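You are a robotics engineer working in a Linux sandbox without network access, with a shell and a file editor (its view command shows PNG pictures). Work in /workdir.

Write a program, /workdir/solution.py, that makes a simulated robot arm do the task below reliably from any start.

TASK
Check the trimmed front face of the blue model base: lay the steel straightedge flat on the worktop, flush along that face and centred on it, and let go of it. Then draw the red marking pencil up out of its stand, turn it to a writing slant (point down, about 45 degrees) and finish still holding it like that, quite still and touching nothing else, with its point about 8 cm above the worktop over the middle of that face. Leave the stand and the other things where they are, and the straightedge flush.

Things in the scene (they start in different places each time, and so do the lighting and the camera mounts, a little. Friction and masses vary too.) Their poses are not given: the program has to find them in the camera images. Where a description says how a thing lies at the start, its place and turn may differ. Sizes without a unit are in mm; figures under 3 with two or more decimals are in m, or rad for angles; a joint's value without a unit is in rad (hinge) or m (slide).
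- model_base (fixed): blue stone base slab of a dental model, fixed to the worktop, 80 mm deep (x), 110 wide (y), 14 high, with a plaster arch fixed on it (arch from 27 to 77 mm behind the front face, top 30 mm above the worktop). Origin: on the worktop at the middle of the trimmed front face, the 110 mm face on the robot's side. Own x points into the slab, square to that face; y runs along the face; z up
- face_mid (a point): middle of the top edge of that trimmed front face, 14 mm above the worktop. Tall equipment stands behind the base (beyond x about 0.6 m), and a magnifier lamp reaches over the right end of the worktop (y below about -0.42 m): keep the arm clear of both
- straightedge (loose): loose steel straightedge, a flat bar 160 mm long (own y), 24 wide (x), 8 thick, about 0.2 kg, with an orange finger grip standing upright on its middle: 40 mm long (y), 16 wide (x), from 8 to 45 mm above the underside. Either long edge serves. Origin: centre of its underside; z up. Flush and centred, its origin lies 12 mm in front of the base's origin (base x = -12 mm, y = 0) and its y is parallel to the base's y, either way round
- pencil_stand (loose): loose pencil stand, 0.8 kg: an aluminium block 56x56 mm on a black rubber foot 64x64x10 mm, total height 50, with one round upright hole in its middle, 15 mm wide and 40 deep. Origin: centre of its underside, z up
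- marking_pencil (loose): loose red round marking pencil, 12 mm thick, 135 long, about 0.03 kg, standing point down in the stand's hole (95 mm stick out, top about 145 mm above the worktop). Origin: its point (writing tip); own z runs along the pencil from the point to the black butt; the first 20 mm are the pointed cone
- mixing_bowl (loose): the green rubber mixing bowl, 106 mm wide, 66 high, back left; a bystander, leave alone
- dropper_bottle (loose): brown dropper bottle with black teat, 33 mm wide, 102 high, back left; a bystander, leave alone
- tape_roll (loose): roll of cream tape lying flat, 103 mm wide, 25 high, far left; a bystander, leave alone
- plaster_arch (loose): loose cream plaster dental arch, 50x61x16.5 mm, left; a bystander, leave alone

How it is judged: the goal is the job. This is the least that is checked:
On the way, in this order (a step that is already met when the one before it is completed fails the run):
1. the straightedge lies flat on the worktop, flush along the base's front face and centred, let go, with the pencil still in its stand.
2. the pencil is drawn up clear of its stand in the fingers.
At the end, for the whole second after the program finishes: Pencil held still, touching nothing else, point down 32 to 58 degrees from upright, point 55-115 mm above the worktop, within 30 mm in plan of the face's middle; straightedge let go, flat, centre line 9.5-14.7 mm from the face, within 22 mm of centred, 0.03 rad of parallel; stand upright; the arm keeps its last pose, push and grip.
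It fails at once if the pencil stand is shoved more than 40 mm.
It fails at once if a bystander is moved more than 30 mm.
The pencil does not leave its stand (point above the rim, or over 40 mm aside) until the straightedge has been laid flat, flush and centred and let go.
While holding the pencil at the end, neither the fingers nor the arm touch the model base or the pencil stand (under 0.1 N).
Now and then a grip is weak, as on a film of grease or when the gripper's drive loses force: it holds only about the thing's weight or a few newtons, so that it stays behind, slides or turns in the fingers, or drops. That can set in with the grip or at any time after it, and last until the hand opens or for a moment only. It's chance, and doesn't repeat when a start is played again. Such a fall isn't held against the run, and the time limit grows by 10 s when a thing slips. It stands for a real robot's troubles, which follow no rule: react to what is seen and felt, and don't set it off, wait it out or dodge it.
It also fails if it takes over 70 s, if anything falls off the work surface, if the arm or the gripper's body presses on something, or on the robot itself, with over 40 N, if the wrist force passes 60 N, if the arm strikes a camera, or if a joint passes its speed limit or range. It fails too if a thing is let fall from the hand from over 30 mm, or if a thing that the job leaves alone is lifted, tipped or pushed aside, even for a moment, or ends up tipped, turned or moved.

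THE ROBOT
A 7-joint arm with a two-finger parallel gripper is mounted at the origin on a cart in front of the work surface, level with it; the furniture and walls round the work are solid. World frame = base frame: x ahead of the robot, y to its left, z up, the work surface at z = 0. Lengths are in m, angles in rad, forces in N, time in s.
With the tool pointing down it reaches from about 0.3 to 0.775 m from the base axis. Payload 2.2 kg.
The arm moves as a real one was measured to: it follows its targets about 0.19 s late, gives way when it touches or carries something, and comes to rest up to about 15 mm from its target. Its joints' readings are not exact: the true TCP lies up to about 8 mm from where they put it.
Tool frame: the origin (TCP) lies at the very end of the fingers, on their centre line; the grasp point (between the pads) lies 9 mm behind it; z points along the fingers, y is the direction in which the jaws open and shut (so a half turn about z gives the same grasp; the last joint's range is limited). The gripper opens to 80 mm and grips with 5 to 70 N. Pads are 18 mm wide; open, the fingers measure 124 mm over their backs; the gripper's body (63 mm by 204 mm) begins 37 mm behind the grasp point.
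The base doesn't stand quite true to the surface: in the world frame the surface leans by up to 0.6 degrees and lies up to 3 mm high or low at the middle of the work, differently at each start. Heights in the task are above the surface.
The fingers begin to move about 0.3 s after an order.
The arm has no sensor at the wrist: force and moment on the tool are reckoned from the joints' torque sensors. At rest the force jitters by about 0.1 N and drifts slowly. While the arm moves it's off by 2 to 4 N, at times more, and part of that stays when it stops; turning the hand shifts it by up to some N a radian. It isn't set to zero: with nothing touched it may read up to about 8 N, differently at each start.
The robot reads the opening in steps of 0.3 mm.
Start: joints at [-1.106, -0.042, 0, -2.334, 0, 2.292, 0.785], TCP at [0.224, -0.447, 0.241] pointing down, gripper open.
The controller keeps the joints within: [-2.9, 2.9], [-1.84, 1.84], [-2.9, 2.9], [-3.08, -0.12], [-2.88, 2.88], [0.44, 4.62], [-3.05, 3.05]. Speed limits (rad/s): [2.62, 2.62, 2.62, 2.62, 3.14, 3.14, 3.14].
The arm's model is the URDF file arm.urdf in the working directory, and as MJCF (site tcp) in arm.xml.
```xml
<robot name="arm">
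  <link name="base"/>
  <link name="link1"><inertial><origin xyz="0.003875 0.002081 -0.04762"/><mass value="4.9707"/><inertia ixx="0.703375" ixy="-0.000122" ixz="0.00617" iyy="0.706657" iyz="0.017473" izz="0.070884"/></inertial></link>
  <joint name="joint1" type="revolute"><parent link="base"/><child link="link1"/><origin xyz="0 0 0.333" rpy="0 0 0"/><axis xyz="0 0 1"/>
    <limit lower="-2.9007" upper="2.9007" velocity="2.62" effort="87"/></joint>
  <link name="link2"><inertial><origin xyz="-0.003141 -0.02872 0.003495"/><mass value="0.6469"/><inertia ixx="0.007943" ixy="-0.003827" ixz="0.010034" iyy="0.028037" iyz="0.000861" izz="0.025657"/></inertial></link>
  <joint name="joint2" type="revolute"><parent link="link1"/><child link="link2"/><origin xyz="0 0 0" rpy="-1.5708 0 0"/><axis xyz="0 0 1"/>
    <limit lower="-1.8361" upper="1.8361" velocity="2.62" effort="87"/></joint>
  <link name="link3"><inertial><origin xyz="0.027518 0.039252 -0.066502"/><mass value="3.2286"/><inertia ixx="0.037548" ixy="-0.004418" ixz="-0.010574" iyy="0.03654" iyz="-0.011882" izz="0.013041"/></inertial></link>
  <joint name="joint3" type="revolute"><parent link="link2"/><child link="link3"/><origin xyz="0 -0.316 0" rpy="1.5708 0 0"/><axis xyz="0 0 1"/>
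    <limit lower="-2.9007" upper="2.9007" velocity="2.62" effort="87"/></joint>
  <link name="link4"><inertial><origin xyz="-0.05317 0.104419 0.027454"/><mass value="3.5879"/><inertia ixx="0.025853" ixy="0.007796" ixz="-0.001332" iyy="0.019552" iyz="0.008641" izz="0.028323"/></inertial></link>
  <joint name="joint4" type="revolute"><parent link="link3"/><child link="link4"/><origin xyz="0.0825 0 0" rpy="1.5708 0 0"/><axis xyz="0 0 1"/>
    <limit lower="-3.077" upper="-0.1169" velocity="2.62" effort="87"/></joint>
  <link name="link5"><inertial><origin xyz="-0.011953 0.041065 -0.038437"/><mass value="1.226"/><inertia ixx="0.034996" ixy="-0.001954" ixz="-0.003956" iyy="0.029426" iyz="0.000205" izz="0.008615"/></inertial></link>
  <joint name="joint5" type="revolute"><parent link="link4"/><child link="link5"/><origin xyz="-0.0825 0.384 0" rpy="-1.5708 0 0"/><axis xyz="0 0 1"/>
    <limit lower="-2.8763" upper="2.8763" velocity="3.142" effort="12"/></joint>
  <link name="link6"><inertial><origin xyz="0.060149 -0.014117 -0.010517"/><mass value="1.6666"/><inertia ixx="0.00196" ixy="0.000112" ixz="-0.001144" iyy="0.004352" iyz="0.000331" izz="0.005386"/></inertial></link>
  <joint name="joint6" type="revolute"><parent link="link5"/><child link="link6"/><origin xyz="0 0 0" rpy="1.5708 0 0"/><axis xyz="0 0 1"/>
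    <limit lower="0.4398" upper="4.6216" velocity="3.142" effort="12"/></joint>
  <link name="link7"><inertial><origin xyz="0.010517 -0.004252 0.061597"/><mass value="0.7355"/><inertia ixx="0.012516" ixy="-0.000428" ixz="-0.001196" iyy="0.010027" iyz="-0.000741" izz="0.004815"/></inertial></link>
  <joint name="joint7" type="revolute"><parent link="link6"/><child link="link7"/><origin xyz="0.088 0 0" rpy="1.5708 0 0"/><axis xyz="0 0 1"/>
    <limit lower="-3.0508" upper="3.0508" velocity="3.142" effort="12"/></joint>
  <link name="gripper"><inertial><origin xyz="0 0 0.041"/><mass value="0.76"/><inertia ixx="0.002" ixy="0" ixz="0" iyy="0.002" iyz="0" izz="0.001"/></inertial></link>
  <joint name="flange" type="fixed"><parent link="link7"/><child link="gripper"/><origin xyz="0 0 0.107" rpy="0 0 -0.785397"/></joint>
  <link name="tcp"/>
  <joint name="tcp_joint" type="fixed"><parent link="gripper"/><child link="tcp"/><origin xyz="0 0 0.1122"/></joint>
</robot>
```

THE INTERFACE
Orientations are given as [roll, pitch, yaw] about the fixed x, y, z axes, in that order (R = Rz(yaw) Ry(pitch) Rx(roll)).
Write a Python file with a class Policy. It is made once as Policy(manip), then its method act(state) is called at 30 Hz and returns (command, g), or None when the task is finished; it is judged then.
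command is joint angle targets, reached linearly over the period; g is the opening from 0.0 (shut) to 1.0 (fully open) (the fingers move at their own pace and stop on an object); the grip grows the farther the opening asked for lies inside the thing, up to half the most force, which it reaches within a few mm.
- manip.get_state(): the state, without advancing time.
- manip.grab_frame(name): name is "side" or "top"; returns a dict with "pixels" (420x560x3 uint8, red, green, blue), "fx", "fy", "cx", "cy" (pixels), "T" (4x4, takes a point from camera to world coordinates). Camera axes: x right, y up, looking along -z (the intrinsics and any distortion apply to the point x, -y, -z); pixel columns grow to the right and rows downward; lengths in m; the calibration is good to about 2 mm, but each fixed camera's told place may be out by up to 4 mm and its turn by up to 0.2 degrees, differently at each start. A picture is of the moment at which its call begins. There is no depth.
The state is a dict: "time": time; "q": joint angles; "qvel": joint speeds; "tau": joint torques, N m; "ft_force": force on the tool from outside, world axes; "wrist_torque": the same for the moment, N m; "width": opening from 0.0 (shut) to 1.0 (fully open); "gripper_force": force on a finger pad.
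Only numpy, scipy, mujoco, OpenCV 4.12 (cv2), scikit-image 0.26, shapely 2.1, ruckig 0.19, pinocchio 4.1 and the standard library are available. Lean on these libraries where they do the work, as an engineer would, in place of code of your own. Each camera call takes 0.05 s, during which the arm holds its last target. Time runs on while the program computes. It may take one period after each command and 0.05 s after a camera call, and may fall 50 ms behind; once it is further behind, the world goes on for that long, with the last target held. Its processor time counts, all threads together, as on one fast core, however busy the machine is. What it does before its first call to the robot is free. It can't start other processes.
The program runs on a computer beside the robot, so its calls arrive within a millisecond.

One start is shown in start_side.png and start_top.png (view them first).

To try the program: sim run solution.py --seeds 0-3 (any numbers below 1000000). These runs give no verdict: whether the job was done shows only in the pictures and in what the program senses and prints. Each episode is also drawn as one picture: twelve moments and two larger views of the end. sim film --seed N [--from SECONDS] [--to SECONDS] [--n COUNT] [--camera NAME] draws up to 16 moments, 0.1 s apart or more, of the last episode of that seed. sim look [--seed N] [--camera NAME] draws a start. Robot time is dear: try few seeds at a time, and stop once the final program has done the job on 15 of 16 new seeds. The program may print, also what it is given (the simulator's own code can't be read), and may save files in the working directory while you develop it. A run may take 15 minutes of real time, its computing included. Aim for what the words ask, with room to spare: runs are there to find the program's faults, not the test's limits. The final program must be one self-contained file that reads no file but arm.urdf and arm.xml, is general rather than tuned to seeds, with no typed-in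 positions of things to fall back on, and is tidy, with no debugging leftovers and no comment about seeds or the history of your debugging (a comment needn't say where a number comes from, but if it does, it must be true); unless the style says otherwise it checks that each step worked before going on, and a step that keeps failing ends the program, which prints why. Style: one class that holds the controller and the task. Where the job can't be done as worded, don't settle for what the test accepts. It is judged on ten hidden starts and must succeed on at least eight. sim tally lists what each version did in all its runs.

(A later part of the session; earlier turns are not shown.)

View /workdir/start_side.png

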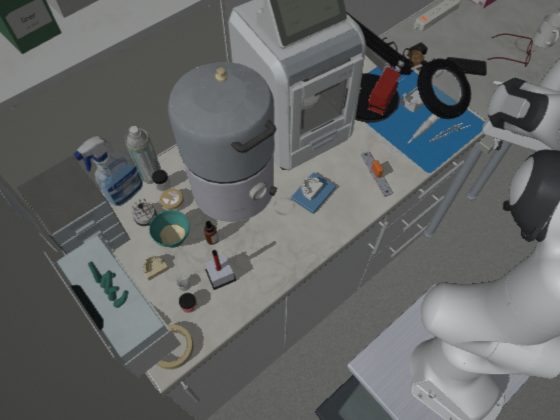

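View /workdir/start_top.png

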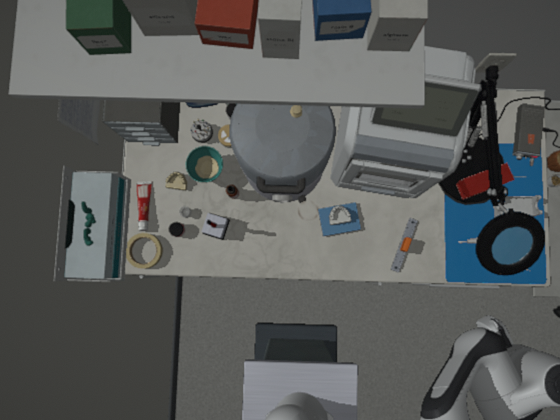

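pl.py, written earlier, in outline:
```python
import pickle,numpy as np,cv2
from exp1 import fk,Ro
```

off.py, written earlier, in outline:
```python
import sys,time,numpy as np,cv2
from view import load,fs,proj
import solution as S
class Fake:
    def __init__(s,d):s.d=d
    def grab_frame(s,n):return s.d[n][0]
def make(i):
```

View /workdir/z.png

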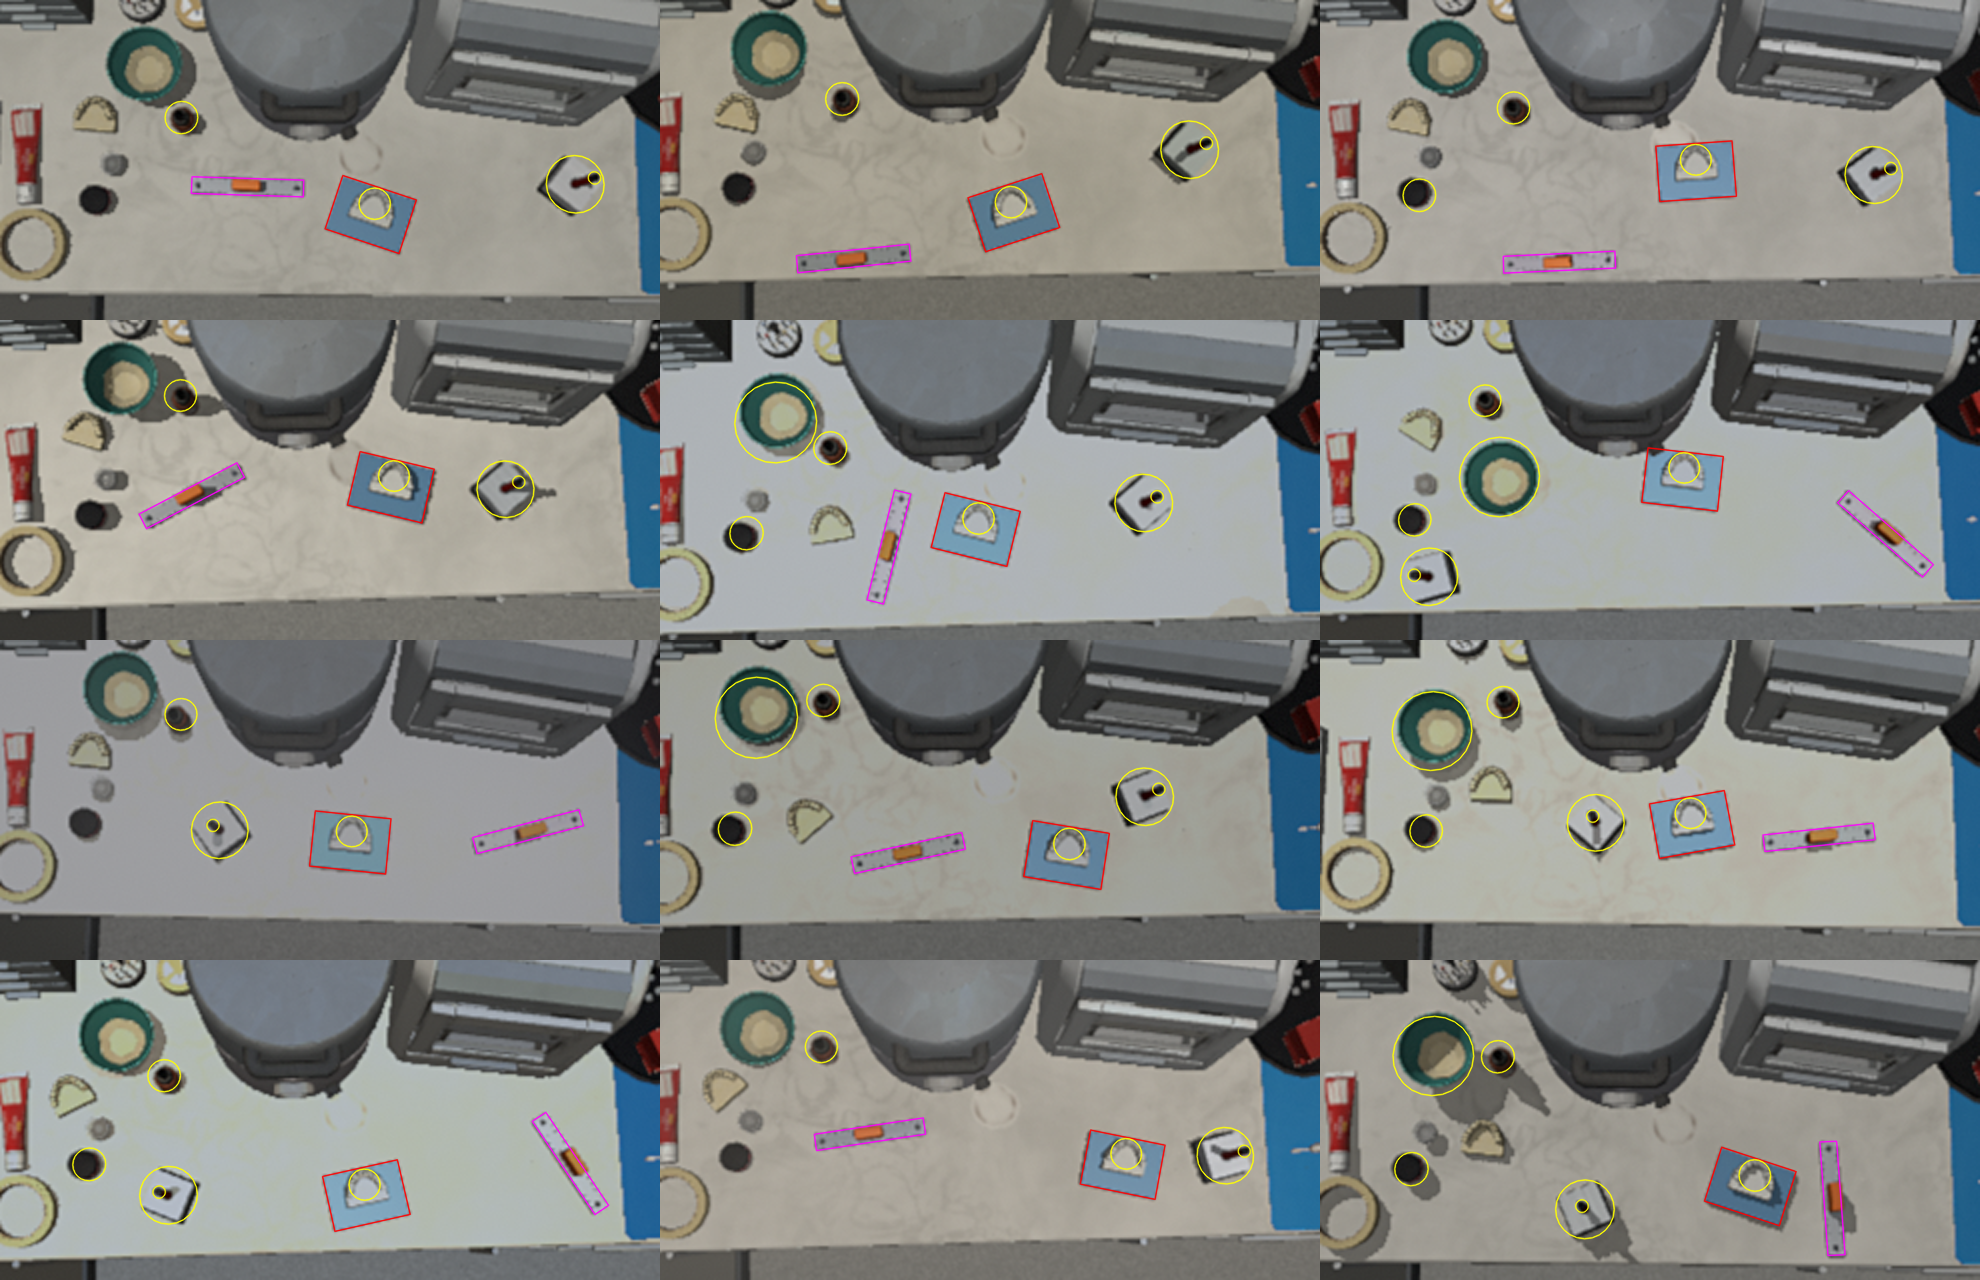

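```bash
cd /workdir; mkdir -p logs; cat > hook.py <<'E'

import pickle, traceback
_P=Policy
class Policy(_P):
    def __init__(s,m):
        super().__init__(m);s.L=[];s.F=[];s.ph=''
    def picture(s,n):
        f=super().picture(n);s.F.append(dict(name=n,st=s.state,shift=s.shift.copy(),ph=s.phase(),pencil=getattr(s,'pencil',None),**{k:(f[k].copy() if k=='T' else f[k]) for k in('pixels','T','fx','fy','cx','cy')}));return f
    def phase(s):
        g=s.task;n=[]
        while g is not None and hasattr(g,'gi_code'): n.append(g.gi_code.co_name);g=g.gi_yieldfrom
        return '/'.join(n[1:])
    def correct_shift(s,c):
        super().correct_shift(c);print('  t %.1f shift'%s.state['time'],(s.shift*1e3).round(1),'at',s.pose.round(2))
    def release(s,o):
        s.rel=s.hand();yield from super().release(o)
    def bar_is_flush(s,c,y):
        if hasattr(s,'rel'): print('  bar-hand in tool axes',((c+GRIP_HOLD*UP-s.rel[0])@s.rel[1]*1e3).round(1))
        return super().bar_is_flush(c,y)
    def pinch(s):
        a=s.wrench();yield from super().pinch();print('  pinch dF',((s.wrench()-a)[:3]@s.hand()[1]).round(2),'w',round(s.width()*1e3,1),'cmd',round(s.opening*1e3,1),'f',round(s.state['gripper_force'],1))
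    def act(s,st):
        try: r=super().act(st)
        except Exception: traceback.print_exc();print(traceback.format_exc());r=None
        if r is not None: s.L.append(dict(st,cmd=r[0],g=r[1],pose=s.pose.copy(),hand=s.hand()[0],ref=s.reference[-1],ph=s.phase()))
        else: pickle.dump((s.L,s.F,{k:getattr(s,k,None) for k in('face','face_yaw','stand','side_correction')}),open('logs/%d.pkl'%(s.F[0]['T'][0,3]*1e6),'wb'));print('log',int(s.F[0]['T'][0,3]*1e6))
        return r
E
cat > lg.py <<'E'
import sys,pickle,numpy as np
from pl import plot
L,F,X=pickle.load(open('logs/%s.pkl'%sys.argv[1],'rb'))
if len(sys.argv)>2: L=[l for l in L if float(sys.argv[2])<l['time']<float(sys.argv[3])]
A=lambda k:np.array([l[k] for l in L]);t=A('time');sh=lambda a:np.r_[a[:1],a[:1],a[:1],a[:-3]]
last=''
for l in L:
    if l['ph']!=last: last=l['ph'];print('%.1f'%l['time'],'/'.join(last.split('/')[-2:]),end=' | ')
plot(t,[('p',A('hand')),('err',np.clip((A('hand')-sh(A('pose'))[:,:3])*1e3,-8,8)),('qerr',np.clip((A('q')-sh(A('ref')))*1e3,-20,20)),('F',A('ft_force')),('M',A('wrist_torque')),('w',np.c_[A('width')*80,A('g')*80,A('gripper_force')])])
E
cat solution.py hook.py > dev.py; sim run dev.py --seeds 0; python3 lg.py 420522
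```

View /workdir/p.png

```text
seed 0: ran (16.92 s, 0.15 s of it while the program computed)
  peaks (forces smoothed over 0.04 s; joint_speed as a share of its limit): {'wrist_N': 11.55, 'joint_speed': 0.44}
  printed:
    Straightedge: gap -34.1 mm, off centre 179.0 mm, skew 0.292 rad
      t 10.6 shift [0.  0.  2.2] at [ 0.43 -0.    0.03  0.   -0.3  -0.32]
    Giving up: no clear way for the hand
    log 420522
seed 0 drawn, picture: /workdir/pics/film_14_0.png
1 run
0.0 follow/move | 3.7 settle/wait | 3.9 move_bar/move | 4.5 feel/move | 5.4 settle/wait | 5.6 set_fingers/wait | 6.1 move_bar/set_fingers | 6.4 follow/move | 8.3 set_bar_down/move | 8.9 settle/wait | 9.1 feel/move | 10.6 set_bar_down/move | 10.8 set_bar_down/wait | 11.2 feel/move | 12.4 set_bar_down/seat_bar | 13.6 set_bar_down/move | 13.8 set_bar_down/wait | 14.1 set_fingers/wait | 14.5 release/set_fingers | 14.9 move_bar/move |
```

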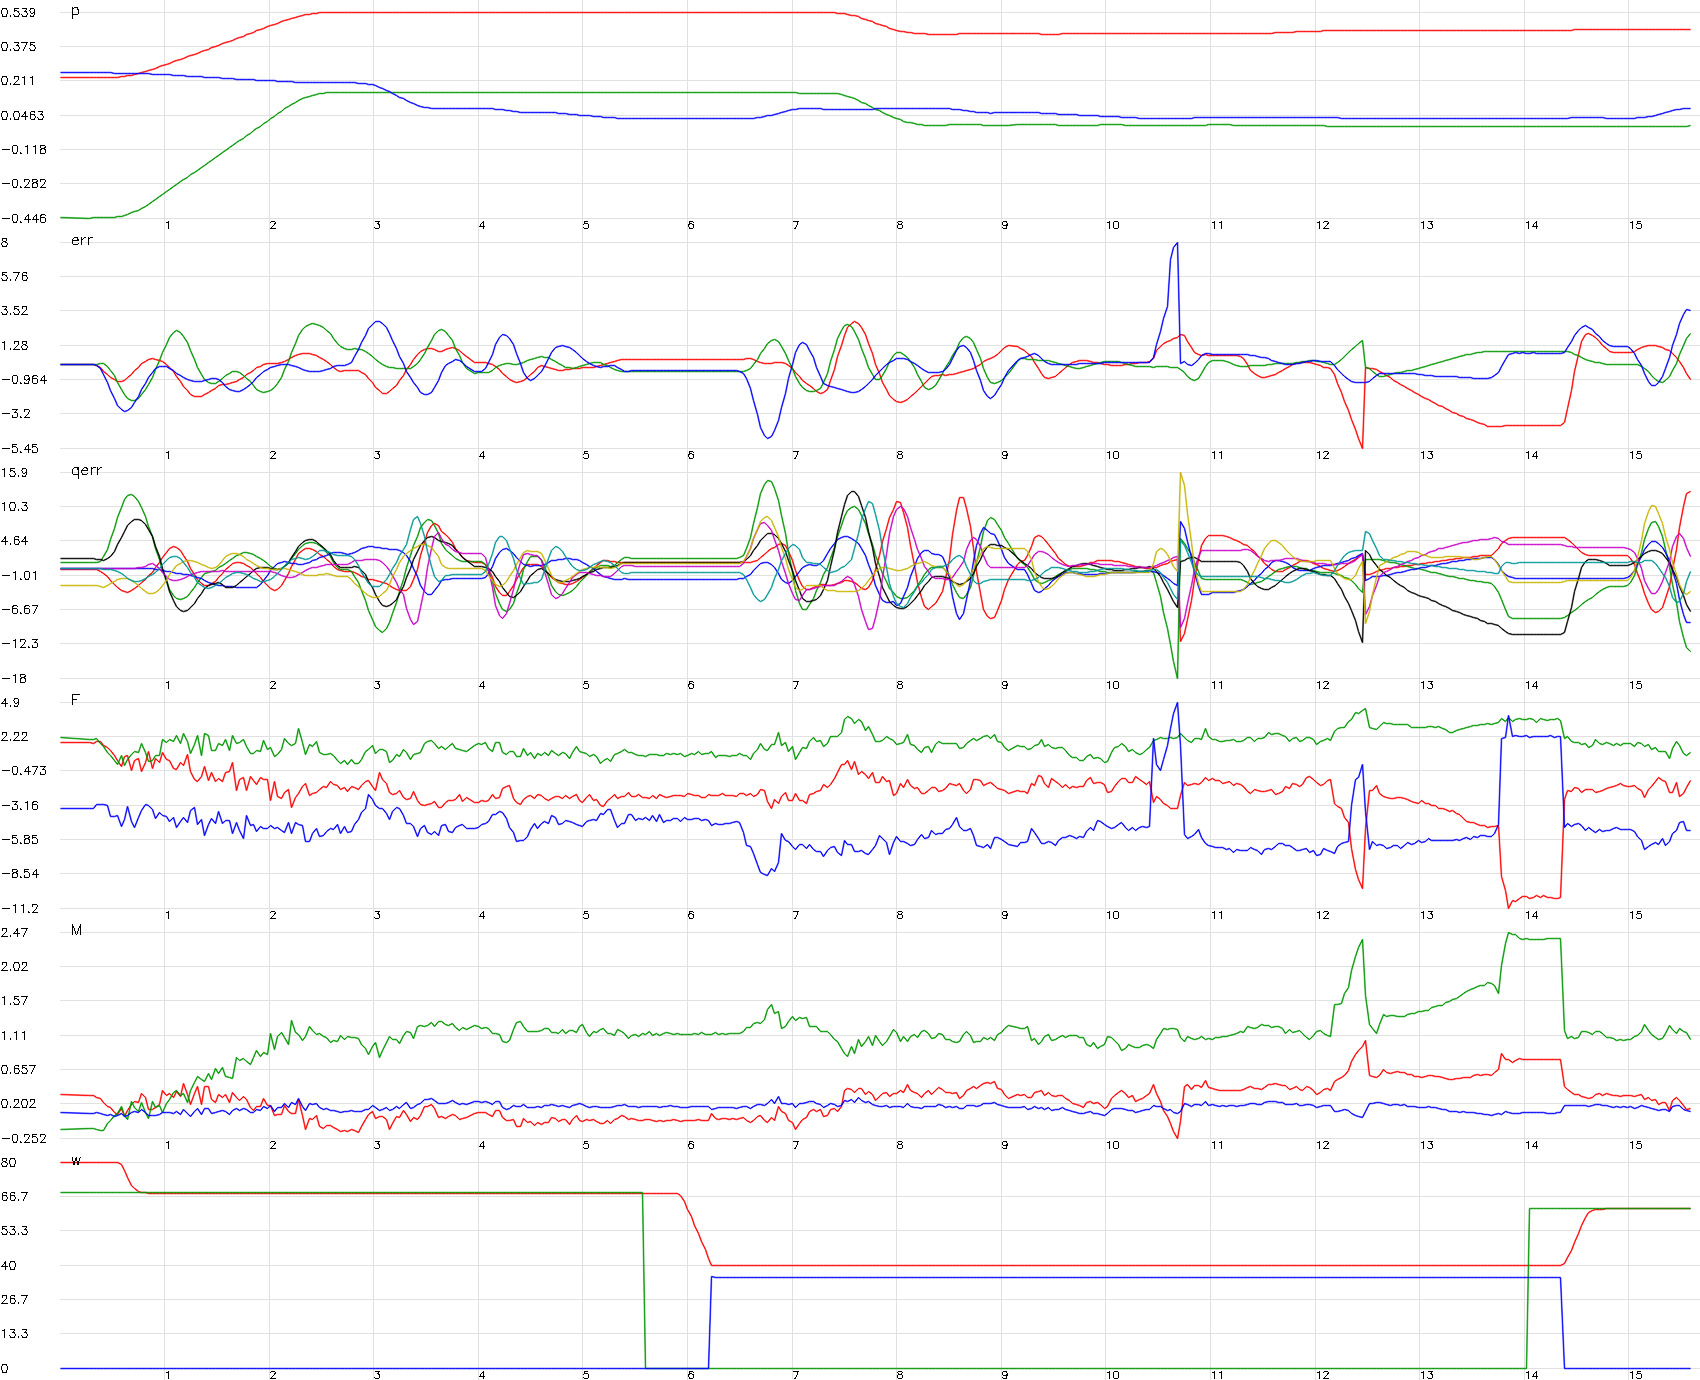

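```bash
cd /workdir; cat > capv.py <<'E'
import sys,pickle,numpy as np,cv2,solution as S
from off import *
ims=[]
for a in sys.argv[1:]:
  L,F,X=pickle.load(open('logs/%s.pkl'%a,'rb'))
  for f in F:
    if 'look' in f['ph'] or f['ph'].split('/')[-1] not in('move_bar','set_bar_down','draw_pencil'):continue
    p=S.Policy(Fake({'top':[f]}));p.state=f['st'];p.shift=f['shift'];fr=p.picture('top');pt,ax=p.hand();cap=pt+S.ring(S.CAP_RADIUS,-S.CAP_HEIGHT)@ax.T
    dk=np.median(S.sample(fr,fr['g'],(cap+cap.mean(0))/2));dark=-np.clip(fr['g'],dk+10,dk+40)
    o,m=S.fit_outline(fr,dark,lambda x,y:cap+[x,y,0],np.zeros(2));print(a,o*1e3,m,dk)
    u,v=proj(f,cap.mean(0)).astype(int);im=cv2.resize(f['pixels'][v-30:v+30,u-30:u+30],None,fx=6,fy=6,interpolation=cv2.INTER_NEAREST)
    for c,col in((cap,(255,0,0)),(cap+[*o,0],(0,255,0))):
        for x in (proj(f,c)-[u-30,v-30]+.5)*6:cv2.circle(im,tuple(x.astype(int)),1,col,-1)
    ims.append(im)
while len(ims)%5:ims.append(im*0)
cv2.imwrite('z.png',np.vstack([np.hstack(ims[i:i+5]) for i in range(0,len(ims),5)])[...,::-1])
E
python3 capv.py 420522; python3 -c "
from off import *
p=make(0);p.survey();print(p.inverse(S.PARK),p.clearance([S.PARK],.06,p.obstacles()))
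a=np.array([.45,0,.076,0,-.3,-.32]);print(p.inverse(a));print(p.plan_route(a,S.PARK,[.2],.06,p.obstacles()))
for u in np.linspace(0,1,8):print(p.inverse(S.moved(a,[0,0,.124])*(1-u)+u*S.PARK))
"
```

View /workdir/z.png

```text
[-0.7854 -0.3982  0.     -2.7033 -0.      2.3051 -0.    ] 0.10838453621354863
[ 0.4807  0.2871 -0.3755 -2.7066  0.2436  3.2486  0.993 ]
(-1.0, [array([ 0.45,  0.  ,  0.2 ,  0.  , -0.3 , -0.32]), array([ 0.45,  0.  ,  0.2 ,  0.  , -0.3 , -0.32]), array([ 0.27, -0.27,  0.25,  0.  ,  0.  ,  0.  ]), array([ 0.27, -0.27,  0.25,  0.  ,  0.  ,  0.  ]), array([ 0.27, -0.27,  0.25,  0.  ,  0.  ,  0.  ])])
[-0.0504 -0.1556  0.0377 -2.7278 -0.2924  2.8471  1.3615]
[-0.1137 -0.2432  0.0222 -2.7855 -0.1201  2.7931  1.0759]
[-0.1939 -0.3193  0.0035 -2.8182 -0.0169  2.713   0.8381]
[-0.2973 -0.3786 -0.0076 -2.8294  0.036   2.6207  0.634 ]
[-0.4162 -0.4163 -0.0115 -2.8211  0.0555  2.5274  0.4521]
[-0.5419 -0.4308 -0.0101 -2.7956  0.0524  2.4411  0.2868]
[-0.6667 -0.4236 -0.0057 -2.7555  0.0325  2.3664  0.1363]
[-0.7854 -0.3982  0.     -2.7033 -0.      2.3051 -0.    ]
Traceback (most recent call last):
  File "/workdir/capv.py", line 16, in <module>
    cv2.imwrite('z.png',np.vstack([np.hstack(ims[i:i+5]) for i in range(0,len(ims),5)])[...,::-1])
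                        ~~~~~~~~~^^^^^^^^^^^^^^^^^^^^^^^^^^^^^^^^^^^^^^^^^^^^^^^^^^^^^^
ValueError: need at least one array to concatenate
```

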